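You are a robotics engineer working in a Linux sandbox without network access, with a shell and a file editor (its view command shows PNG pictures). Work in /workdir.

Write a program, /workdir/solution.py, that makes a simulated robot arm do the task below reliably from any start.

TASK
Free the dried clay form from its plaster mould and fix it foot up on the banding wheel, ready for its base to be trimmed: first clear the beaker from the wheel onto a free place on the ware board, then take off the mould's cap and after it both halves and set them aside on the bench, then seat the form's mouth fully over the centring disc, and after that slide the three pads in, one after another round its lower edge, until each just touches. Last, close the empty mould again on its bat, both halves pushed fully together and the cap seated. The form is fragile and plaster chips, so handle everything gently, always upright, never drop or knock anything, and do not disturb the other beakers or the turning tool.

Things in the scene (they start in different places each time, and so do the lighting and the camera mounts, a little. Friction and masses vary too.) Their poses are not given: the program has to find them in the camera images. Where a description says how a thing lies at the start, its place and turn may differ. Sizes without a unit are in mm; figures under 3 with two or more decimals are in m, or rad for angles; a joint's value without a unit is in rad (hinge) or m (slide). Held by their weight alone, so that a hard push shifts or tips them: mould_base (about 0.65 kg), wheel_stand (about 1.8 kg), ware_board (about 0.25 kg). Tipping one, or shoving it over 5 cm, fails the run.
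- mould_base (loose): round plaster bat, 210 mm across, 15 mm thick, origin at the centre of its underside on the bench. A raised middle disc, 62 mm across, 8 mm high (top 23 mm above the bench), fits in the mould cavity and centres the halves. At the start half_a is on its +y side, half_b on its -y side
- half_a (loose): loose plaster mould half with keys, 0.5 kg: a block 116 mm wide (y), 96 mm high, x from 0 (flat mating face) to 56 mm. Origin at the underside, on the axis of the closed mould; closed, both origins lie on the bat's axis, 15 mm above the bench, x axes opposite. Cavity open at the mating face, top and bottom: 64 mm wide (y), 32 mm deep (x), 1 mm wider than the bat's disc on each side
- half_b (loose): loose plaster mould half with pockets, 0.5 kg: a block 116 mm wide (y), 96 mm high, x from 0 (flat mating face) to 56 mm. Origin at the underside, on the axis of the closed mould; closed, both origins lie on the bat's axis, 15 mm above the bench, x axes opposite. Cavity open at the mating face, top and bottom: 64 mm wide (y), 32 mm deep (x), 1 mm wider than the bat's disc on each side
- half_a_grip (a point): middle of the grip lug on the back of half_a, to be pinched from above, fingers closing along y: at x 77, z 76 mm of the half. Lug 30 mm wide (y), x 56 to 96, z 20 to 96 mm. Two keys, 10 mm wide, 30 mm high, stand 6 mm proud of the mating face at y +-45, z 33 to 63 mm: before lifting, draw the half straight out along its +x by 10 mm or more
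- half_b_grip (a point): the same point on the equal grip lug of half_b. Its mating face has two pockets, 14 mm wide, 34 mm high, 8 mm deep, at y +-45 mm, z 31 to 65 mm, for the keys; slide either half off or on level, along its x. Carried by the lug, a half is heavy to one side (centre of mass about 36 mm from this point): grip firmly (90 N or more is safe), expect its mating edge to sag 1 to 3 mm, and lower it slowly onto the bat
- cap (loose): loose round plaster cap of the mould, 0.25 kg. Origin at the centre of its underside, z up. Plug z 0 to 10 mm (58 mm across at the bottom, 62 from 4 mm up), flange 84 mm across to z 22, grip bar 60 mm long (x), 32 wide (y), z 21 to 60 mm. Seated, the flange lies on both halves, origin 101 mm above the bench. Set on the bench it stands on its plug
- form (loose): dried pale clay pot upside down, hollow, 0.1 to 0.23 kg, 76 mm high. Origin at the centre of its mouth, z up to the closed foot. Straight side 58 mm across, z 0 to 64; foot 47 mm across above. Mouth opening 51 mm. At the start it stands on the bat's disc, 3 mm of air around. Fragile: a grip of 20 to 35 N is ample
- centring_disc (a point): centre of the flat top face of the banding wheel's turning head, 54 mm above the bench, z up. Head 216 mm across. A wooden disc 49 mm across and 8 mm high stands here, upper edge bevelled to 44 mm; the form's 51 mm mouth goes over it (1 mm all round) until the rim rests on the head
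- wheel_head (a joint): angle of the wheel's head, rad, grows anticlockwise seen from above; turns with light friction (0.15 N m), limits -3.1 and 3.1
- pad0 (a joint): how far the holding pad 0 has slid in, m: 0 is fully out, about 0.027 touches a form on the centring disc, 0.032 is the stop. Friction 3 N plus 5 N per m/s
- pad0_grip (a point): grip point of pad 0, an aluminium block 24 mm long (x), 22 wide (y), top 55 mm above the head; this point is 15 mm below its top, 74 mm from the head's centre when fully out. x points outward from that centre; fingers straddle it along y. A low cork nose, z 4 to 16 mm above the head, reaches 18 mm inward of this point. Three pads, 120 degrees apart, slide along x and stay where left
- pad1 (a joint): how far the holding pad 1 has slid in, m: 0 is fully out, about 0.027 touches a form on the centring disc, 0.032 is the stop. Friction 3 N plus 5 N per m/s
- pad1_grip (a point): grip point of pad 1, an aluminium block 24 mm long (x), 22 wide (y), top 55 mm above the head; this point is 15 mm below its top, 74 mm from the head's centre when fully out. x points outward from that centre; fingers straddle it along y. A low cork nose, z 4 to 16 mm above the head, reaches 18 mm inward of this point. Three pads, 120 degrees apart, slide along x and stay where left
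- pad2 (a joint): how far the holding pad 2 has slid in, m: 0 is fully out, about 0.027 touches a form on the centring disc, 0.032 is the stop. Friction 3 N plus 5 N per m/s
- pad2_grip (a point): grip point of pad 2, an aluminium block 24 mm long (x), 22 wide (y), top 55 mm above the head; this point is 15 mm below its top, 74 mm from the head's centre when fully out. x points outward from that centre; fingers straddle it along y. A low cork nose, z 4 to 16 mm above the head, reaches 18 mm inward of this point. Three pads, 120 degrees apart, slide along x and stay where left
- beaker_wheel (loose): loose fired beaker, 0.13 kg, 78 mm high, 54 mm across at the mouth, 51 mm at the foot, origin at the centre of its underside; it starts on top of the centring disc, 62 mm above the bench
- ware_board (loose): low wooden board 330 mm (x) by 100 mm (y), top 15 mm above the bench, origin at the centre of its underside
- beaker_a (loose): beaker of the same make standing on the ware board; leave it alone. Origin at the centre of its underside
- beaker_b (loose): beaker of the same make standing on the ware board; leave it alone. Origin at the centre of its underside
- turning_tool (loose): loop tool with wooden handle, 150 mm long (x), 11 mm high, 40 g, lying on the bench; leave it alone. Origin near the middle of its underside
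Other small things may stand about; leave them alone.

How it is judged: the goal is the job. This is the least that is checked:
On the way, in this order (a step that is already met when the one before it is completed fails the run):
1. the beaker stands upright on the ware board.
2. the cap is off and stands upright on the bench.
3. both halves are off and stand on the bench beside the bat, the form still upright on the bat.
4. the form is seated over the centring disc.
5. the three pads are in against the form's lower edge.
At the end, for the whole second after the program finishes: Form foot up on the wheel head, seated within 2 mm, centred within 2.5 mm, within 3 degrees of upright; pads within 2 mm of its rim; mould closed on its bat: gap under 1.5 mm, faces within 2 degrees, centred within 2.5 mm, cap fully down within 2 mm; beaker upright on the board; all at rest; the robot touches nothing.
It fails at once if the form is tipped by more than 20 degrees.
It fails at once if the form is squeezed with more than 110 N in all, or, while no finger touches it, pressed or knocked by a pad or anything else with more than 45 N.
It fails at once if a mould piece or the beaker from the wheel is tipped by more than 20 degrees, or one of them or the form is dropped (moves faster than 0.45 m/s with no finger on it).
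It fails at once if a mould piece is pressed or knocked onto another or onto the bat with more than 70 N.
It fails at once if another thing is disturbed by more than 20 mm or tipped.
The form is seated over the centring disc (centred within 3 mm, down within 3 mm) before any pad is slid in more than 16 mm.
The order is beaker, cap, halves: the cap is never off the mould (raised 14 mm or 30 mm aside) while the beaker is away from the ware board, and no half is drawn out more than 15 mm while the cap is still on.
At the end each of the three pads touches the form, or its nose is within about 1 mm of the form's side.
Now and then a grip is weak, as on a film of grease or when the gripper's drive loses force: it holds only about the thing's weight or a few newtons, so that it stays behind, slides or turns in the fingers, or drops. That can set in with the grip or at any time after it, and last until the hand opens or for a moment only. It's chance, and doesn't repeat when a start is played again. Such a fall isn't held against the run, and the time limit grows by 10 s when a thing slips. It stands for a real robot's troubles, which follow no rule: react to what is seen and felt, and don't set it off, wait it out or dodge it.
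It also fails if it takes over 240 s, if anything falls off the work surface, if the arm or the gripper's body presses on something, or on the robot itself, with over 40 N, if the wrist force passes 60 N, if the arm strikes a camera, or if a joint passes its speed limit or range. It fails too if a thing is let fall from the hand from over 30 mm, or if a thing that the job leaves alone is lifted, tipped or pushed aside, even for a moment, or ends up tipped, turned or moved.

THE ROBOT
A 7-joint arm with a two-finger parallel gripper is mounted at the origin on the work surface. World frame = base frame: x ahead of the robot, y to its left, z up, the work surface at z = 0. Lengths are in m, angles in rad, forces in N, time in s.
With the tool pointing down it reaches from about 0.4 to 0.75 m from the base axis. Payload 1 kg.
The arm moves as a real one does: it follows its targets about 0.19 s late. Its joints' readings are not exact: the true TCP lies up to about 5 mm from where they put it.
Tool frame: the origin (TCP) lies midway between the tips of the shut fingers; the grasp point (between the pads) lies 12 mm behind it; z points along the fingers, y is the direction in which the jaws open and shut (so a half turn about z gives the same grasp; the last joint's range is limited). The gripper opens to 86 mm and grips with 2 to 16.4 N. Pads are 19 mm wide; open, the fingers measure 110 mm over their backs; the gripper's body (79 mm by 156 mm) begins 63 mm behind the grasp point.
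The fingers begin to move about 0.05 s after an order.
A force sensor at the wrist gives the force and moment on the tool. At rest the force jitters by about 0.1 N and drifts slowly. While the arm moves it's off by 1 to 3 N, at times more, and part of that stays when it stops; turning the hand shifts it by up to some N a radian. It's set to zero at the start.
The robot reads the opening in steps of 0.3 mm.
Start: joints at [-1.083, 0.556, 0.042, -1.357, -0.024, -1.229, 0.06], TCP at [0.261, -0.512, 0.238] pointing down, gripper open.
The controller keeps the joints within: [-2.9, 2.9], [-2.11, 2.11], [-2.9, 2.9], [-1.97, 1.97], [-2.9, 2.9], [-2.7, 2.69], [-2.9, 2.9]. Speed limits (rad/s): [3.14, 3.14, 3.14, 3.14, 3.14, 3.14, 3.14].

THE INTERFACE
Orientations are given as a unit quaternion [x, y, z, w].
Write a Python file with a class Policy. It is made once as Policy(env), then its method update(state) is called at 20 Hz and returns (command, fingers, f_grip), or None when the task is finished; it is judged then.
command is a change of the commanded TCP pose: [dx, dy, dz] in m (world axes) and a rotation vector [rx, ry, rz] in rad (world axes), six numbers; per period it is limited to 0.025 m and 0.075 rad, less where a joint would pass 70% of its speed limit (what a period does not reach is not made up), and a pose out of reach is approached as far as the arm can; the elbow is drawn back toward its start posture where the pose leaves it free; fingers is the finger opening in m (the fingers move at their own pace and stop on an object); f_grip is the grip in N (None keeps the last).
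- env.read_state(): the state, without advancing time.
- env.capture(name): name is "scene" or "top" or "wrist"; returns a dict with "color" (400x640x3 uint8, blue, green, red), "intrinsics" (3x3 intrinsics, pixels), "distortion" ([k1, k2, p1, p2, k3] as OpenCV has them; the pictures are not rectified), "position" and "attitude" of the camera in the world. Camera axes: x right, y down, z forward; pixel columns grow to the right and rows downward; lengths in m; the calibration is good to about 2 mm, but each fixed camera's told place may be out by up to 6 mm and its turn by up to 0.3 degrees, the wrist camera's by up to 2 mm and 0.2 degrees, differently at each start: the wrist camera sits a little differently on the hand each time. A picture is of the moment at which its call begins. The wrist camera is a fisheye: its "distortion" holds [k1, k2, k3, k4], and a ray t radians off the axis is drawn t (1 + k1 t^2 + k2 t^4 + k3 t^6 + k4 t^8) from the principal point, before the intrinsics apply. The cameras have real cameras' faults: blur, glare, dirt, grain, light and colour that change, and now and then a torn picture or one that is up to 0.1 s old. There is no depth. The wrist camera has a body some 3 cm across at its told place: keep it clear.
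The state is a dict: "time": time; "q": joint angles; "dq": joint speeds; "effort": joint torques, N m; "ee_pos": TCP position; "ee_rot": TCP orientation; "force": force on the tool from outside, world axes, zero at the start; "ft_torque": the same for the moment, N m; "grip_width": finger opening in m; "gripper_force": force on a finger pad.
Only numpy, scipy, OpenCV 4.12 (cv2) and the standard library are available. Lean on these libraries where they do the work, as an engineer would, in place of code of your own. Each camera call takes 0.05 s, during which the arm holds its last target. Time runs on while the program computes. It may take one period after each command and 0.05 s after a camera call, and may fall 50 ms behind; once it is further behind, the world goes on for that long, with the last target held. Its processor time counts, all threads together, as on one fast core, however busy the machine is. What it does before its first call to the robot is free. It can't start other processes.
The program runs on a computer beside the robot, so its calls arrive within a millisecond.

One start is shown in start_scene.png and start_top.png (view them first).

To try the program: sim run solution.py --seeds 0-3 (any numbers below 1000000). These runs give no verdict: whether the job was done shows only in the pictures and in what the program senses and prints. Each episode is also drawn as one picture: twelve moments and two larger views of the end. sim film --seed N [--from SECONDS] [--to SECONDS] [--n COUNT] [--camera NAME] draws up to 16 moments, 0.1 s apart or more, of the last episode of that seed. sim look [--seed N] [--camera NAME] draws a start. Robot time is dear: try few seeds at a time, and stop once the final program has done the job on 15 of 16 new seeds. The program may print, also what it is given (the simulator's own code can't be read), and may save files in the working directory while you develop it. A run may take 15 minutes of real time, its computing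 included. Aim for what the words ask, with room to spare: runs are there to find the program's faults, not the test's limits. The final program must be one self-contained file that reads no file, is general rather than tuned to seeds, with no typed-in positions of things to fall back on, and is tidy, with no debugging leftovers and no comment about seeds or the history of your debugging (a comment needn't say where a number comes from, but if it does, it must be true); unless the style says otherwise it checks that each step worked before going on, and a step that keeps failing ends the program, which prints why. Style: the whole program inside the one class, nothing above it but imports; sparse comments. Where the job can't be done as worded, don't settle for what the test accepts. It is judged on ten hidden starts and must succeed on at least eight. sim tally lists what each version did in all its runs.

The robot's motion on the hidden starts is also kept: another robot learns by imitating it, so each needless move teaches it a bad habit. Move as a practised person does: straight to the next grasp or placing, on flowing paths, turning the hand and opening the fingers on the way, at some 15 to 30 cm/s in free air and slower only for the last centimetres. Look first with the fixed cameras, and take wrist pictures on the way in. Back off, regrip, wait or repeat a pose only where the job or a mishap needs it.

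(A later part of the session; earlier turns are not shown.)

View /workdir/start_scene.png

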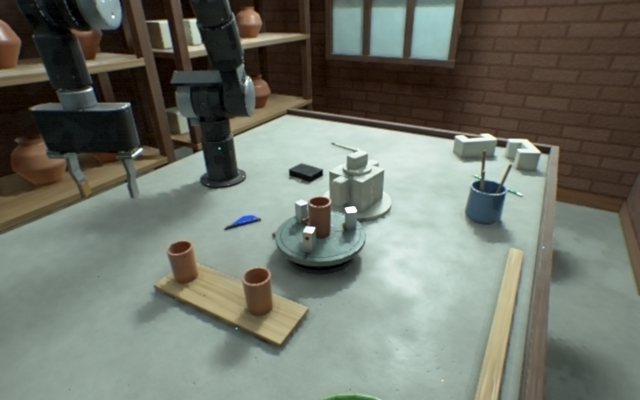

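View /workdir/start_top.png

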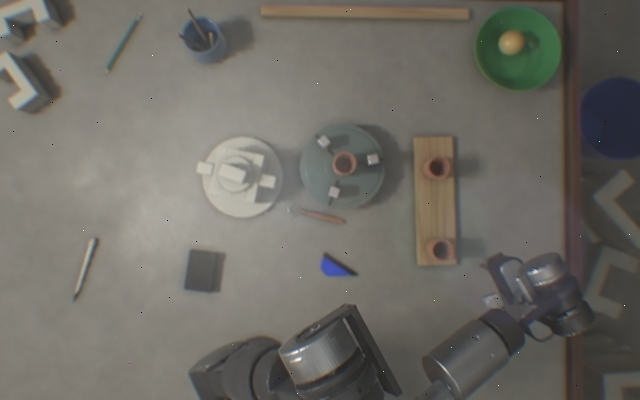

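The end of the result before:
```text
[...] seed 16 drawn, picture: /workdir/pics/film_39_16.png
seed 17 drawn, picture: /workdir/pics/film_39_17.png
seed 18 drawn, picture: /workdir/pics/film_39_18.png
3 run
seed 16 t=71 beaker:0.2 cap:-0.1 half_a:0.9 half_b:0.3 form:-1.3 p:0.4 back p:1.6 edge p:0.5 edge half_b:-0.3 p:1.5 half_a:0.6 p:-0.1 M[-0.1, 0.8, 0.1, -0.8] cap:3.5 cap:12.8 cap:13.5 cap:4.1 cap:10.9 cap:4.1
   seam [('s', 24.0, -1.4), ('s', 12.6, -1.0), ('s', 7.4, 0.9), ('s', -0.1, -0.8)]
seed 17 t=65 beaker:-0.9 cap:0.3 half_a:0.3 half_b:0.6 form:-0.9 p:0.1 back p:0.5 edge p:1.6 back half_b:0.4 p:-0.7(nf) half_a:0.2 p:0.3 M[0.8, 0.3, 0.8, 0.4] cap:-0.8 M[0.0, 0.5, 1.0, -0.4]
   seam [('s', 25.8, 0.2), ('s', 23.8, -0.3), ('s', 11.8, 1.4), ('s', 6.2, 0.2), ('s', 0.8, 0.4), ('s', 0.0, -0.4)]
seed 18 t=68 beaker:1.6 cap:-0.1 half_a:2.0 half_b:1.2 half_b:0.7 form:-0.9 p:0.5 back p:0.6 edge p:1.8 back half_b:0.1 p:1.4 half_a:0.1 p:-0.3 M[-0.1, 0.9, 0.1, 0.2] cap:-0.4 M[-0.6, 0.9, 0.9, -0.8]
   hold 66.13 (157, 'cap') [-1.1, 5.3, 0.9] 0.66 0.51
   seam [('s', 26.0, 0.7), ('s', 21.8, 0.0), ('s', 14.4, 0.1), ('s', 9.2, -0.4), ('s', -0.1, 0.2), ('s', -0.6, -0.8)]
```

```bash
cd /workdir/dev; export OPENBLAS_NUM_THREADS=1; python3 show.py 16 phase | awk '$1>55|| /cap/'; python3 show.py 16 ev 56 72 | grep -E "cap|bat|push"; python3 show.py 16 log 58.5 66
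```

```text
10.85 put_aside/lower/travel cap [514.1  96.1 129.4] -105 [-0.3  0.2 -1.0] 32.0
13.25 put_aside/lower/push cap [376.0 287.1  40.5] -105 [-1.2  0.6 -2.9] 32.0
56.45 close_mould/close_half/pause None [517.7 158.2  56.2] -95 [-0.5  7.0  3.7] 33.0
56.65 pick/travel None [513.0 158.7  55.1] -95 [-2.4  2.2 -0.8] 47.7
58.45 pick None [378.1 287.1  40.4] -104 [-1.5 -0.0 -0.9] 56.1
58.50 pick/settle None [376.9 286.1  36.0] -104 [-1.5  0.2 -0.5] 56.1
58.80 pick None [375.4 285.6  28.5] -104 [-1.4  0.4 -0.0] 44.0
59.05 seat_cap/insert/lower/travel cap [374.0 285.5  28.5] -104 [-2.1  0.5 -2.7] 32.0
61.30 seat_cap/insert/lower/push cap [516.2  95.5 151.7] -104 [-0.7  0.8 -2.3] 32.0
62.25 seat_cap/insert/glide cap [514.1  94.2 132.8] -104 [-2.5  0.7  2.1] 32.0
62.70 seat_cap/insert/lower/travel cap [514.1  94.1 132.8] -104 [-0.4  1.3  4.9] 32.0
62.95 seat_cap/insert/lower/push cap [511.7  93.1 138.6] -104 [-0.1  0.0 -3.0] 32.0
63.60 seat_cap/insert/glide cap [516.9  94.6 141.8] -104 [-2.9  1.2  8.6] 32.0
64.05 seat_cap/insert/lower/travel cap [513.9  94.2 141.8] -104 [-0.4  0.7 -1.6] 32.0
64.40 seat_cap/insert/lower/push cap [513.8  94.1 146.8] -104 [-1.5  0.6 -2.7] 32.0
64.90 seat_cap/insert/glide cap [518.7  95.2 142.4] -104 [-2.4  1.1  3.5] 32.0
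65.35 seat_cap/insert/lower/travel cap [518.2  95.1 142.4] -104 [1.1 1.2 1.1] 32.0
65.95 seat_cap/insert/lower/push cap [514.3  94.2 152.8] -104 [-0.9  0.6 -2.1] 32.0
66.90 seat_cap/insert/glide cap [511.9  95.0 132.8] -104 [-1.9  0.5  5.2] 32.0
67.35 seat_cap/insert/lower/travel cap [511.9  95.0 132.7] -104 [1.2 0.5 4.0] 32.0
67.60 seat_cap/insert/lower/push cap [511.5  95.7 138.8] -104 [ 2.5 -0.4 -3.6] 32.0
68.25 seat_cap/insert/glide cap [515.4  96.0 139.5] -104 [-3.9 -1.6  4.7] 32.0
68.70 seat_cap/insert/lower/travel cap [511.9  95.8 137.2] -104 [ 0.4  0.2 -3.3] 32.0
69.35 seat_cap/insert/lower/push cap [517.2  94.2 153.2] -104 [-1.1  0.5 -1.7] 32.0
70.30 seat_cap/insert/glide cap [513.8  92.5 132.7] -104 [-3.0  0.7  5.9] 32.0
70.75  cap [513.8  92.5 132.7] -104 [-0.1  1.1  4.6] 32.0
cpu [0.064, 0.064, 0.067, 0.073, 0.074, 0.077, 0.08, 0.086, 0.093, 0.097, 0.101, 1.11]
56.45 push None -0.1 True
57.80 fit 131 cap [374.3, 286.4, -4.1] 76.4 [-0.4, 0.6, -1.9, -0.0, -0.0, 0.9] 0.51 120
58.00 fit 132 cap [374.3, 286.6, -5.6] 76.4 [-0.5, 0.8, -3.3, -0.0, 0.0, 0.7] 0.45 148
58.20 fit 133 cap [374.5, 285.7, -4.3] 76.6 [-0.3, 0.2, -1.8, -0.0, 0.0, 0.9] 0.64 146
58.50 fit 134 cap [374.6, 285.7, -3.1] 76.1 [-0.2, 0.4, -0.4, 0.0, -0.0, 0.2] 0.57 134
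59.10 hold 135 cap [0.5, 0.3, -0.2, -0.2, 0.3, 0.0] 0.6 still 0.57
59.30 hold 136 cap [0.8, 0.3, -0.0, -0.2, 0.5, 0.0] 0.59 still 0.56
59.50 hold 137 cap [0.1, 0.3, 2.7, -0.1, 0.4, -0.0] 0.61 still 0.54
59.70 hold 138 cap [-0.0, 0.3, 4.1, -0.0, 0.6, 0.0] 0.61 still 0.5
60.10 hold 139 cap [0.8, 0.3, 3.0, 0.0, 2.3, 0.0] 0.64 still 0.55
60.50 hold 140 cap [0.2, 0.3, 3.5, 0.0, 0.3, -0.1] 0.64 still 0.55
60.70 hold 141 cap [0.8, 0.4, 2.8, -0.1, 2.2, -0.0] 0.59 still 0.51
60.70 fit 141 bat [514.2, 93.9, -4.2] -3.9 [1.0, 0.9, -1.6, 0.0, 0.0, 0.1] 0.55 367
60.90 hold 142 cap [-0.6, 0.4, 3.8, -0.1, -0.3, -0.1] 0.6 still 0.5
60.90 fit 142 bat [514.3, 94.6, -5.8] -4.0 [0.4, 1.0, -3.2, 0.0, 0.0, 0.0] 0.66 287
61.10 hold 143 cap [-2.2, 0.4, 2.4, -0.2, -2.0, -0.0] 0.61 still 0.48
61.10 fit 143 bat [514.1, 94.6, -5.6] -4.0 [0.1, 0.7, -2.9, 0.0, 0.0, 0.0] 0.65 256
61.35 hold 144 cap [-0.6, 0.4, 3.8, -0.1, -0.2, -0.0] 0.61 still 0.52
61.35 fit 144 bat [513.9, 94.7, -4.7] -3.9 [-0.1, 0.6, -1.9, 0.0, -0.0, 0.1] 0.66 244
61.60 hold 145 cap [-0.8, 0.4, 3.2, -0.2, -0.6, -0.1] 0.62 still 0.51
61.60 fit 145 bat [514.0, 94.8, -4.6] -4.0 [0.1, 0.6, -1.7, 0.0, 0.0, -0.0] 0.66 239
61.85 hold 146 cap [-0.7, 0.4, 3.3, -0.1, -0.4, -0.1] 0.64 still 0.55
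61.85 fit 146 bat [513.8, 94.7, -4.1] -4.0 [-0.2, 0.4, -1.1, 0.0, 0.0, -0.1] 0.67 239
62.25 push cap 3.5 True
62.25 hold 147 cap [-0.6, 0.3, 4.3, -0.1, -0.0, -0.1] 0.66 still 0.55
62.25 fit 147 bat [513.9, 94.8, -4.0] -4.1 [0.0, 0.4, -1.0, 0.0, 0.0, -0.1] 0.68 239
62.75 hold 148 cap [-0.6, 0.3, 4.2, -0.1, -0.1, -0.2] 0.66 still 0.55
62.75 fit 148 bat [513.9, 94.8, -3.9] -4.1 [0.0, 0.3, -0.9, 0.0, -0.0, -0.1] 0.68 239
63.00 hold 149 cap [-0.5, 0.4, 3.5, -0.1, -0.1, -0.1] 0.62 still 0.54
63.00 fit 149 bat [514.1, 94.8, -5.1] -4.0 [0.2, 0.3, -2.0, -0.0, -0.0, -0.0] 0.66 237
63.25 hold 150 cap [-0.6, 0.4, 3.3, -0.1, -0.3, -0.1] 0.61 still 0.54
63.25 fit 150 bat [513.9, 94.8, -4.7] -3.9 [-0.0, 0.3, -1.6, 0.0, -0.0, 0.1] 0.66 240
63.50 hold 151 cap [-0.6, 0.4, 3.0, -0.1, -0.4, -0.1] 0.61 still 0.53
63.50 fit 151 bat [513.7, 94.8, -4.2] -3.7 [-0.3, 0.3, -1.0, 0.0, -0.0, 0.2] 0.67 244
63.60 push cap 12.8 True
63.60 hold 152 cap [-0.5, 0.4, 2.6, -0.0, -0.4, -0.1] 0.6 still 0.53
63.60 fit 152 bat [513.7, 94.8, -4.0] -3.8 [-0.2, 0.3, -0.7, 0.0, -0.0, 0.2] 0.68 244
64.10 hold 153 cap [-0.5, 0.4, 3.2, -0.2, -0.3, -0.1] 0.61 still 0.52
64.10 fit 153 bat [513.9, 94.9, -4.2] -4.0 [0.1, 0.3, -0.9, 0.0, -0.0, -0.1] 0.66 238
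64.30 hold 154 cap [-0.8, 0.4, 3.4, -0.1, -0.4, -0.1] 0.6 still 0.49
64.30 fit 154 bat [513.9, 94.9, -4.5] -4.0 [0.1, 0.3, -1.2, 0.0, -0.0, 0.0] 0.68 239
64.45 hold 155 cap [-0.5, 0.4, 3.3, -0.1, -0.2, -0.1] 0.62 still 0.55
64.45 fit 155 bat [513.9, 94.9, -4.5] -4.0 [0.1, 0.3, -1.1, 0.0, -0.0, -0.0] 0.69 238
64.70 hold 156 cap [-0.6, 0.4, 3.0, -0.1, -0.4, -0.1] 0.59 still 0.52
64.70 fit 156 bat [513.7, 94.9, -4.2] -3.9 [-0.1, 0.2, -0.8, 0.0, -0.0, 0.1] 0.67 243
64.90 push cap 13.5 True
64.90 hold 157 cap [-0.4, 0.4, 2.6, -0.1, -0.3, -0.1] 0.59 still 0.54
64.90 fit 157 bat [513.6, 94.9, -3.8] -3.8 [-0.2, 0.2, -0.4, -0.0, -0.0, 0.1] 0.68 250
65.40 hold 158 cap [-0.9, 0.3, 3.0, -0.1, -0.7, -0.1] 0.63 still 0.54
65.40 fit 158 bat [513.7, 94.9, -3.8] -4.0 [-0.0, 0.1, -0.4, 0.0, -0.1, -0.0] 0.67 247
65.60 hold 159 cap [-0.5, 0.4, 3.3, -0.1, -0.3, -0.1] 0.59 still 0.52
65.60 fit 159 bat [513.9, 94.9, -4.5] -4.0 [0.2, 0.2, -1.0, 0.0, -0.0, -0.0] 0.68 240
65.80 hold 160 cap [-0.6, 0.3, 3.4, -0.1, -0.3, -0.1] 0.59 still 0.5
65.80 fit 160 bat [514.0, 95.0, -4.7] -4.0 [0.2, 0.3, -1.2, 0.0, -0.0, -0.1] 0.68 241
66.00 hold 161 cap [0.5, 0.3, 2.9, -0.0, 2.1, -0.0] 0.6 still 0.5
66.00 fit 161 bat [513.9, 95.0, -4.3] -4.1 [0.1, 0.2, -0.8, 0.0, -0.0, -0.1] 0.67 240
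66.25 hold 162 cap [0.3, 0.3, 3.0, -0.1, 1.9, -0.1] 0.63 still 0.53
66.25 fit 162 bat [514.0, 94.9, -4.4] -4.0 [0.1, 0.2, -0.8, -0.0, -0.0, -0.1] 0.68 239
66.50 hold 163 cap [-0.7, 0.4, 3.2, -0.1, -0.4, -0.1] 0.63 still 0.57
66.50 fit 163 bat [514.0, 94.9, -4.3] -4.0 [0.1, 0.1, -0.7, 0.0, -0.0, -0.0] 0.69 236
66.90 push cap 4.1 True
66.90 hold 164 cap [-0.7, 0.3, 4.1, -0.0, -0.1, -0.1] 0.63 still 0.54
66.90 fit 164 bat [513.8, 94.8, -3.7] -4.1 [-0.1, 0.1, -0.2, 0.0, -0.0, -0.2] 0.67 240
67.40 hold 165 cap [-0.8, 0.3, 4.2, -0.0, -0.2, -0.1] 0.64 still 0.56
67.40 fit 165 bat [513.8, 94.9, -3.7] -4.2 [-0.0, 0.1, -0.1, -0.0, -0.0, -0.2] 0.67 240
67.65 hold 166 cap [-0.7, 0.4, 3.4, -0.1, -0.4, -0.1] 0.63 still 0.55
67.65 fit 166 bat [513.9, 94.9, -4.1] -4.0 [0.0, 0.1, -0.6, -0.0, -0.0, -0.0] 0.67 240
67.90 hold 167 cap [-0.7, 0.4, 3.2, -0.2, -0.5, -0.1] 0.63 still 0.53
67.90 fit 167 bat [513.9, 94.8, -4.4] -3.9 [0.0, 0.1, -0.8, 0.0, -0.0, 0.1] 0.65 245
68.15 hold 168 cap [-0.7, 0.4, 3.4, -0.1, -0.4, -0.1] 0.64 still 0.56
68.15 fit 168 bat [513.8, 94.9, -4.0] -4.0 [-0.1, 0.1, -0.4, -0.0, -0.0, 0.0] 0.67 245
68.25 push cap 10.9 True
68.25 hold 169 cap [-1.1, -0.0, 2.7, -0.1, -0.2, -0.1] 0.62 still 0.52
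68.25 fit 169 bat [514.2, 95.2, -2.9] -3.8 [0.4, 0.4, 0.7, 0.0, -0.0, 0.2] 0.62 242
68.75 hold 170 cap [-0.7, 0.4, 3.5, -0.1, -0.4, -0.1] 0.63 still 0.54
68.75 fit 170 bat [513.9, 94.9, -4.2] -4.0 [-0.1, -0.1, -0.6, -0.0, -0.0, -0.0] 0.66 242
68.95 hold 171 cap [0.1, 0.3, 3.3, -0.1, 1.7, -0.1] 0.59 still 0.5
68.95 fit 171 bat [513.9, 94.9, -4.5] -4.0 [-0.0, 0.0, -0.9, 0.0, -0.0, 0.0] 0.66 245
69.15 hold 172 cap [-0.7, 0.4, 3.6, -0.1, -0.4, -0.0] 0.61 still 0.52
69.15 fit 172 bat [513.9, 95.1, -4.5] -4.1 [0.0, 0.2, -0.8, 0.0, -0.0, -0.1] 0.69 242
69.40 hold 173 cap [-0.4, 0.4, 3.5, -0.0, -0.2, -0.1] 0.58 still 0.51
69.40 fit 173 bat [513.9, 94.9, -4.7] -3.9 [-0.0, 0.1, -1.0, 0.0, -0.0, 0.1] 0.68 248
69.65 hold 174 cap [-0.8, 0.4, 3.3, -0.1, -0.5, -0.1] 0.62 still 0.52
69.65 fit 174 bat [514.0, 95.0, -4.3] -4.1 [0.0, 0.2, -0.6, 0.0, -0.0, -0.1] 0.68 238
69.90 hold 175 cap [-0.7, 0.4, 4.0, -0.1, -0.2, -0.1] 0.66 still 0.55
69.90 fit 175 bat [513.8, 95.0, -4.1] -4.1 [-0.1, 0.2, -0.4, 0.0, -0.0, -0.1] 0.65 240
70.30 push cap 4.1 True
70.30 hold 176 cap [-0.8, 0.4, 4.2, -0.0, -0.2, -0.1] 0.64 still 0.55
70.30 fit 176 bat [513.8, 94.9, -3.7] -4.0 [-0.1, 0.1, 0.0, 0.0, 0.0, -0.1] 0.66 238
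58.50 settle [376.9 286.1  36.0] [-2.3 -0.7 -8.8] F [-1.5  0.2 -0.5] T [0.9 9.9 2.9] w56.1 g0.0
58.60 settle [376.1 285.6  31.2] [-1.5 -0.1 -3.9] F [-1.6  0.6 -0.1] T [3.7 7.4 3.0] w46.8 g0.0
58.65 settle [376.1 285.2  30.1] [-1.5  0.3 -2.9] F [-1.3  0.4  0.1] T [3.1 7.9 3.2] w45.0 g0.0
58.70 settle [376.0 285.1  29.4] [-1.4  0.3 -2.1] F [-1.5  0.4  0.2] T [2.7 6.9 3.7] w44.4 g0.0
58.75 settle [375.7 285.3  28.9] [-1.1  0.2 -1.6] F [-1.2  0.4 -0.1] T [1.8 7.1 3.0] w44.0 g0.0
58.80 pick [375.4 285.6  28.5] [1.6 1.7 5.8] F [-1.4  0.4 -0.0] T [1.5 6.8 2.4] w44.0 g0.0
58.85 pick [375.0 285.8  28.2] [1.9 1.4 6.1] F [-1.4  0.3  0.0] T [2.1 6.3 2.2] w44.0 g0.0
58.90 pick [374.8 286.0  28.1] [2.2 1.2 6.1] F [-1.5  0.4  0.0] T [1.3 7.2 3.4] w40.0 g0.0
58.95 pick [375.0 286.1  28.2] [2.0 1.2 6.0] F [-1.2  0.4  0.0] T [2.4 5.3 3.0] w32.6 g0.0
59.00 pick [374.9 286.1  28.2] [-0.3 -0.6 -1.0] F [-0.7  0.8 -2.5] T [ 7.5 -2.2  3.2] w32.0 g16.4
59.05 travel [374.0 285.5  28.5] [ 0.6 -0.0 -1.0] F [-2.1  0.5 -2.7] T [ 3.0 12.2  3.0] w32.0 g16.4
59.10 travel [374.0 285.1  29.1] [0.6 0.3 0.3] F [-2.3 -0.1 -1.7] T [-2.9 13.8  3.5] w32.0 g16.4
59.20 travel [374.5 284.9  28.8] [0.1 0.5 1.9] F [-1.6  0.2 -2.7] T [2.4 6.9 1.6] w32.0 g16.4
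59.25 travel [374.1 284.4  28.9] [0.4 1.1 3.2] F [-1.7 -0.2 -2.4] T [-4.5 14.4  2.1] w32.0 g16.4
59.30 travel [375.2 285.1  29.0] [-0.6  0.3  5.5] F [-1.0  0.8 -1.2] T [1.3 3.0 2.7] w32.0 g16.1
59.40 travel [374.9 285.0  29.3] [-0.3  0.4  7.7] F [-0.9  0.6 -1.7] T [ 4.9 -0.7  3.1] w32.0 g15.7
59.45 travel [374.6 284.7  29.9] [-0.1  0.8 13.1] F [-0.7  0.5 -1.3] T [ 5.1 -3.6  3.2] w32.0 g15.7
59.50 travel [374.0 284.3  31.2] [ 1.3  0.0 20.8] F [-1.2  0.2 -1.6] T [-0.4 -3.6  3.0] w32.0 g15.7
59.60 travel [371.9 283.6  35.3] [ 5.2 -1.6 24.1] F [-2.0 -0.1 -2.6] T [-0.5 11.6  2.5] w32.0 g16.4
59.65 travel [371.6 283.6  38.3] [ 9.9 -7.7 34.0] F [-1.3  0.2 -3.6] T [1.4 7.6 1.9] w32.0 g16.4
59.70 travel [371.7 284.0  42.6] [ 15.9 -16.7  44.1] F [-0.7  0.6 -3.8] T [3.6 4.1 1.7] w32.0 g16.4
59.80 travel [373.4 284.5  56.5] [ 19.2 -24.2  40.2] F [-2.2  0.9 -2.0] T [ 9.9 13.8  3.7] w32.0 g16.4
59.85 travel [376.1 282.8  63.8] [ 22.0 -30.2  43.1] F [-1.0  1.9 -2.2] T [13.5  2.2  2.8] w32.0 g16.4
59.90 travel [378.2 278.8  71.4] [ 26.1 -34.8  45.6] F [-2.2  1.4 -3.6] T [ 9.4 12.1  3.5] w32.0 g16.4
59.95 travel [381.4 273.2  80.4] [ 29.4 -38.3  46.5] F [-2.3  0.8 -3.3] T [ 4.9 14.4  2.4] w32.0 g16.4
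60.00 travel [386.7 267.0  90.1] [ 31.0 -41.8  46.2] F [-1.3  0.4 -2.3] T [ 6.2 10.1  3.0] w32.0 g16.4
60.05 travel [392.5 260.0 100.1] [ 36.1 -50.0  49.1] F [-0.6  1.2 -1.4] T [6.9 6.3 3.1] w32.0 g16.4
60.10 travel [398.3 252.2 110.0] [ 41.6 -57.8  50.0] F [-1.6  1.3 -2.3] T [6.1 7.9 1.9] w32.0 g16.4
60.20 travel [412.0 233.9 129.8] [ 35.4 -50.1  36.0] F [-1.6  0.5 -2.2] T [3.0 5.8 2.8] w32.0 g16.4
60.25 travel [419.5 224.2 138.5] [ 35.5 -51.0  31.6] F [-0.9 -0.1 -2.0] T [-3.4 -2.0  2.6] w32.0 g16.4
60.30 travel [425.2 215.5 145.9] [ 37.2 -52.6  26.8] F [-1.8  1.3 -2.7] T [ 7.4 13.0  2.3] w32.0 g16.4
60.35 travel [432.2 205.9 152.9] [ 37.4 -53.0  20.7] F [-1.7  1.4 -3.1] T [ 7.9 12.1  3.5] w32.0 g16.4
60.40 travel [440.5 195.0 159.4] [ 36.0 -51.9  14.2] F [-1.3  0.8 -2.5] T [2.4 5.9 4.3] w32.0 g16.4
60.45 travel [448.5 184.2 164.5] [ 37.7 -54.6   9.1] F [-1.2  0.5 -1.3] T [-0.7  3.3  1.9] w32.0 g16.4
60.50 travel [455.7 174.0 168.0] [ 39.1 -56.4   5.7] F [-1.2  0.3 -1.6] T [2.6 5.0 3.6] w32.0 g16.4
60.60 travel [470.7 152.4 174.6] [ 29.1 -41.8  -1.3] F [-1.3 -0.0 -2.1] T [-3.6  5.4  2.2] w32.0 g16.4
60.65 travel [478.1 142.2 176.6] [ 27.9 -40.2  -5.2] F [-0.5 -0.2 -2.0] T [-8.8 -3.1  2.8] w32.0 g16.4
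60.70 travel [483.2 134.3 177.0] [ 27.5 -38.1  -8.9] F [-1.9  0.7 -2.2] T [ 5.7 10.8  1.3] w32.0 g16.4
60.80 travel [494.7 116.8 176.7] [ 18.0 -22.8 -11.4] F [-0.9 -0.2 -2.3] T [-3.1  0.4  2.7] w32.0 g16.4
60.85 travel [499.3 109.0 176.1] [ 14.3 -16.0 -15.6] F [-1.0 -1.4 -2.1] T [-11.2   3.2   2.8] w32.0 g16.4
60.90 travel [502.8 104.4 174.8] [ 11.0 -11.1 -19.1] F [-1.3 -0.9 -2.2] T [-6.9 11.0  3.6] w32.0 g16.4
61.00 travel [508.2  98.5 168.3] [  5.6  -5.1 -15.7] F [-0.6  0.5 -2.9] T [1.1 2.2 3.3] w32.0 g16.4
61.05 travel [509.4  96.2 164.7] [  4.5  -2.8 -15.9] F [-1.1 -0.2 -2.2] T [-1.1  6.2  2.3] w32.0 g16.4
61.10 travel [511.0  95.1 161.6] [  3.0  -1.6 -15.4] F [-1.7 -0.6 -2.2] T [-2.0  7.7  2.0] w32.0 g16.4
61.20 travel [514.5  95.5 155.9] [ -0.5  -1.9 -10.4] F [-1.3  0.7 -2.2] T [4.9 6.2 3.6] w32.0 g16.4
61.25 travel [515.5  95.7 153.7] [-1.5 -2.0 -8.2] F [-1.5  0.3 -2.6] T [3.1 7.5 2.9] w32.0 g16.4
61.30 push [516.2  95.5 151.7] [-3.6 -2.8 -7.5] F [-0.7  0.8 -2.3] T [4.1 2.1 3.4] w32.0 g16.4
61.35 push [515.7  95.0 149.7] [-2.9 -2.1 -6.8] F [-1.0  0.3 -2.2] T [4.0 6.1 1.3] w32.0 g16.4
61.45 push [514.3  94.3 146.7] [-0.7 -0.7 -5.0] F [-1.4  0.6 -2.5] T [4.4 6.1 2.5] w32.0 g16.4
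61.50 push [513.8  93.8 145.8] [ 0.1  0.0 -5.4] F [-1.7  0.3 -2.4] T [ 1.8 10.1  2.8] w32.0 g16.4
61.55 push [513.7  93.5 145.0] [ 0.2  0.6 -5.8] F [-1.9  0.0 -2.2] T [2.2 9.9 3.1] w32.0 g16.4
61.60 push [513.9  93.5 144.0] [-0.2  0.6 -6.0] F [-1.5  0.3 -2.3] T [1.2 6.9 2.5] w32.0 g16.4
61.70 push [514.0  94.1 141.4] [-0.3 -0.3 -4.7] F [-1.3  0.3 -2.4] T [2.5 7.7 2.8] w32.0 g16.4
61.75 push [513.9  94.3 140.3] [-0.1 -0.6 -4.9] F [-1.7  0.4 -2.4] T [3.7 8.8 3.7] w32.0 g16.4
61.80 push [514.0  94.3 139.4] [-0.2 -0.5 -5.2] F [-1.4  0.4 -2.2] T [3.9 7.1 2.6] w32.0 g16.4
61.85 push [514.1  94.2 138.5] [-0.4 -0.3 -5.2] F [-1.4  0.3 -2.2] T [3.3 6.6 3.0] w32.0 g16.4
61.95 push [513.9  93.9 136.2] [-0.2  0.2 -3.6] F [-1.4  0.2 -2.5] T [2.2 5.0 1.7] w32.0 g16.4
62.00 push [513.8  93.8 135.2] [ 0.1  0.3 -3.2] F [-1.6  0.1 -2.6] T [1.5 8.0 3.8] w32.0 g16.4
62.05 push [513.8  93.8 134.5] [ 0.0  0.3 -3.1] F [-1.6  0.3 -2.4] T [1.8 8.4 3.6] w32.0 g16.4
62.10 push [513.9  93.9 133.8] [-0.2  0.1 -3.0] F [-1.5  0.3 -2.3] T [3.8 6.6 2.1] w32.0 g16.4
62.15 push [513.9  94.1 133.1] [-0.2 -0.1 -2.9] F [-1.4  0.4 -2.3] T [3.5 7.3 2.9] w32.0 g16.4
62.20 push [514.1  94.2 132.8] [-0.5 -0.3 -3.2] F [-1.3  1.0 -0.1] T [ 5.3 24.1  4.2] w32.0 g16.4
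62.25 glide [514.1  94.2 132.8] [-0.3 -0.2  0.6] F [-2.5  0.7  2.1] T [ 8.2 40.3  3.1] w32.0 g16.4
62.45 glide [514.1  94.2 132.7] [-0.3 -0.2  2.1] F [-4.2  1.1 10.1] T [20.7 87.6  3.7] w32.0 g16.4
62.50 glide [514.1  94.2 132.7] [-0.3 -0.2  4.0] F [-4.3  1.1 10.4] T [19.0 89.9  3.7] w32.0 g16.4
62.55 glide [514.1  94.2 132.7] [-0.3 -0.1  6.0] F [-4.3  1.2 10.4] T [20.7 89.1  2.3] w32.0 g16.4
62.60 glide [514.1  94.1 132.7] [-0.3 -0.1  7.4] F [-3.3  1.2  9.5] T [23.4 63.4  3.1] w32.0 g16.4
62.65 glide [514.1  94.1 132.7] [-0.3 -0.1  8.0] F [-2.0  1.5  7.9] T [26.1 31.0  2.9] w32.0 g16.4
62.70 travel [514.1  94.1 132.8] [-0.3 -0.1  9.7] F [-0.4  1.3  4.9] T [23.2 -3.8  1.2] w32.0 g16.4
62.75 travel [513.5  94.0 132.8] [ 0.3  0.1 12.1] F [0.0 1.4 0.8] T [ 15.8 -30.4   4.0] w32.0 g16.4
62.85 travel [511.8  93.5 134.1] [ 1.9  0.6 11.1] F [ 0.9  0.9 -3.9] T [  3.8 -47.1   3.2] w32.0 g16.4
62.90 travel [511.8  93.2 136.3] [2.0 0.9 8.9] F [ 0.4  0.5 -2.9] T [  0.4 -34.9   1.0] w32.0 g16.4
62.95 push [511.7  93.1 138.6] [3.3 1.5 5.3] F [-0.1  0.0 -3.0] T [ -1.2 -17.0   2.7] w32.0 g16.4
63.00 push [511.0  93.3 140.5] [4.5 1.3 2.2] F [-1.8  0.4 -2.1] T [1.7 9.3 2.5] w32.0 g16.4
63.10 push [512.5  94.1 142.4] [ 2.1  0.0 -1.0] F [-1.4  0.9 -2.1] T [4.2 4.3 3.6] w32.0 g16.4
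63.15 push [513.4  94.3 142.8] [ 0.7 -0.4 -2.6] F [-1.2  0.5 -2.4] T [3.4 4.0 1.8] w32.0 g16.4
63.20 push [513.7  94.4 142.9] [ 0.2 -0.6 -3.9] F [-1.4  0.4 -2.4] T [4.4 4.4 3.1] w32.0 g16.4
63.25 push [513.6  94.3 142.8] [ 0.5 -0.4 -5.1] F [-1.6  0.2 -2.2] T [2.4 9.3 2.2] w32.0 g16.4
63.35 push [515.7  94.4 142.8] [-2.9 -0.5 -6.3] F [-0.8  0.4 -2.5] T [2.6 3.1 2.9] w32.0 g16.4
63.40 push [516.5  94.6 142.9] [-4.3 -0.8 -7.7] F [-1.5  0.3 -2.5] T [4.1 5.5 3.1] w32.0 g16.4
63.45 push [517.0  94.7 142.6] [-4.9 -1.0 -8.7] F [-1.2  0.6 -2.3] T [3.7 3.8 2.5] w32.0 g16.4
63.50 push [517.0  94.7 142.3] [-4.9 -1.0 -9.3] F [-1.6  0.7  1.1] T [6.2 6.0 3.6] w32.0 g16.4
63.60 glide [516.9  94.6 141.8] [-3.3 -0.4  0.6] F [-2.9  1.2  8.6] T [18.2  6.6  5.3] w32.0 g16.4
63.80 glide [516.8  94.5 141.4] [-3.3 -0.3  2.5] F [-4.9  1.6 15.8] T [24.8 32.0  5.7] w32.0 g16.4
63.85 glide [516.8  94.5 141.4] [-3.3 -0.3  4.5] F [-4.8  1.8 15.7] T [27.3 31.4  5.5] w32.0 g16.4
63.90 glide [516.8  94.5 141.4] [-3.2 -0.3  6.3] F [-2.7  1.6 13.4] T [ 25.1 -11.1   6.4] w32.0 g16.4
63.95 glide [516.8  94.5 141.6] [-3.2 -0.3  7.7] F [-0.9  1.1  9.8] T [ 17.8 -39.5   4.7] w32.0 g16.4
64.00 glide [516.7  94.6 141.8] [-3.2 -0.4  8.0] F [1.3 1.0 3.2] T [ 12.7 -68.6   5.6] w32.0 g16.4
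64.05 travel [513.9  94.2 141.8] [0.9 0.1 8.0] F [-0.4  0.7 -1.6] T [ 6.4 -7.9  1.9] w32.0 g16.4
64.10 travel [510.2  93.6 141.3] [5.2 0.8 7.5] F [-1.0  0.1 -4.7] T [  4.6 -22.6   0.1] w32.0 g16.4
64.20 travel [511.2  93.7 145.0] [4.2 0.6 2.5] F [-2.1  0.6 -2.6] T [ 2.2 12.7  3.4] w32.0 g16.4
64.25 travel [512.5  93.9 146.2] [ 3.0  0.5 -0.5] F [-1.2  0.4 -2.5] T [4.1 5.2 3.1] w32.0 g16.4
64.30 travel [513.5  94.0 146.8] [ 2.0  0.4 -1.9] F [-1.0  0.6 -2.5] T [2.8 5.6 2.4] w32.0 g16.4
64.40 push [513.8  94.1 146.8] [ 2.7  0.5 -3.1] F [-1.5  0.6 -2.7] T [3.3 6.6 3.1] w32.0 g16.4
64.45 push [513.7  94.1 146.8] [ 2.8  0.4 -4.4] F [-1.8  0.5 -2.4] T [ 1.9 10.8  4.4] w32.0 g16.4
64.55 push [515.4  94.4 146.8] [ 0.1 -0.0 -5.7] F [-1.3  0.6 -2.4] T [3.9 4.6 2.8] w32.0 g16.4
64.60 push [515.7  94.5 146.8] [-0.3 -0.1 -6.9] F [-1.5  0.6 -2.4] T [4.5 7.9 1.9] w32.0 g16.4
64.65 push [516.2  94.6 146.5] [-1.2 -0.3 -7.9] F [-1.4  0.4 -2.1] T [ 2.7 10.6  3.2] w32.0 g16.4
64.70 push [517.3  94.8 145.8] [-2.8 -0.6 -8.4] F [-1.4  0.5 -2.3] T [4.5 3.3 3.3] w32.0 g16.4
64.80 push [518.1  95.1 143.5] [-4.3 -1.0 -7.4] F [-1.6  0.2 -2.5] T [3.1 9.5 3.1] w32.0 g16.4
64.85 push [518.7  95.3 142.6] [-5.1 -1.3 -7.7] F [-0.8  0.5 -2.2] T [4.7 1.9 3.6] w32.0 g16.4
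64.90 glide [518.7  95.2 142.4] [-3.3 -0.8  0.6] F [-2.4  1.1  3.5] T [ 9.4 14.4  2.3] w32.0 g16.4
65.10 glide [518.6  95.1 142.0] [-3.2 -0.7  2.4] F [-5.2  2.1 15.5] T [27.0 38.2  4.5] w32.0 g16.4
65.15 glide [518.6  95.1 142.0] [-3.2 -0.7  4.4] F [-5.3  2.0 15.9] T [27.1 41.2  5.4] w32.0 g16.4
65.20 glide [518.6  95.1 142.0] [-3.2 -0.7  6.3] F [-3.4  2.3 13.7] T [30.6  4.1  6.4] w32.0 g16.4
65.25 glide [518.6  95.1 142.1] [-3.2 -0.7  7.6] F [-1.9  2.0 10.5] T [ 29.3 -24.7   7.4] w32.0 g16.4
65.30 glide [518.6  95.2 142.3] [-3.2 -0.7  8.1] F [-0.3  1.6  6.2] T [ 18.1 -46.8   6.0] w32.0 g16.4
65.35 travel [518.2  95.1 142.4] [-4.4 -0.6  9.7] F [1.1 1.2 1.1] T [ 12.2 -50.3   4.2] w32.0 g16.4
65.40 travel [514.7  94.3 142.4] [-3.2  0.2 12.8] F [-0.5  0.8 -2.5] T [ 4.8 -1.9  1.5] w32.0 g16.4
65.50 travel [512.0  93.8 144.4] [-0.7  0.7 11.9] F [-1.8  0.3 -3.1] T [1.5 6.0 2.3] w32.0 g16.4
65.55 travel [513.3  94.2 147.2] [-2.0  0.4  7.2] F [-0.1  0.6 -2.1] T [ 7.9 -8.7  2.8] w32.0 g16.4
65.60 travel [511.8  93.9 149.5] [-0.5  0.6  2.0] F [-1.6  0.4 -2.5] T [ 4.4 10.4  2.9] w32.0 g16.4
65.70 travel [512.6  93.8 153.4] [-1.3  0.8 -3.9] F [-0.8  0.4 -2.3] T [ 3.1 -0.4  4.0] w32.0 g16.4
65.75 travel [512.5  94.0 154.0] [-1.2  0.6 -7.4] F [-1.4  0.5 -2.2] T [4.0 4.5 2.9] w32.0 g16.4
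65.80 travel [511.9  94.0 153.5] [-0.5  0.5 -8.6] F [-2.0  0.4 -2.8] T [ 1.8 14.6  2.7] w32.0 g16.4
65.90 travel [514.3  94.1 153.4] [-2.9  0.4 -8.6] F [-1.0  0.8 -2.4] T [1.7 2.7 2.7] w32.0 g16.4
65.95 push [514.3  94.2 152.8] [-4.6  0.5 -9.3] F [-0.9  0.6 -2.1] T [3.5 4.4 1.6] w32.0 g16.4
66.00 push [513.6  94.2 151.4] [-3.5  0.5 -9.2] F [-1.9  0.8 -2.1] T [ 4.1 10.1  3.0] w32.0 g16.4
```

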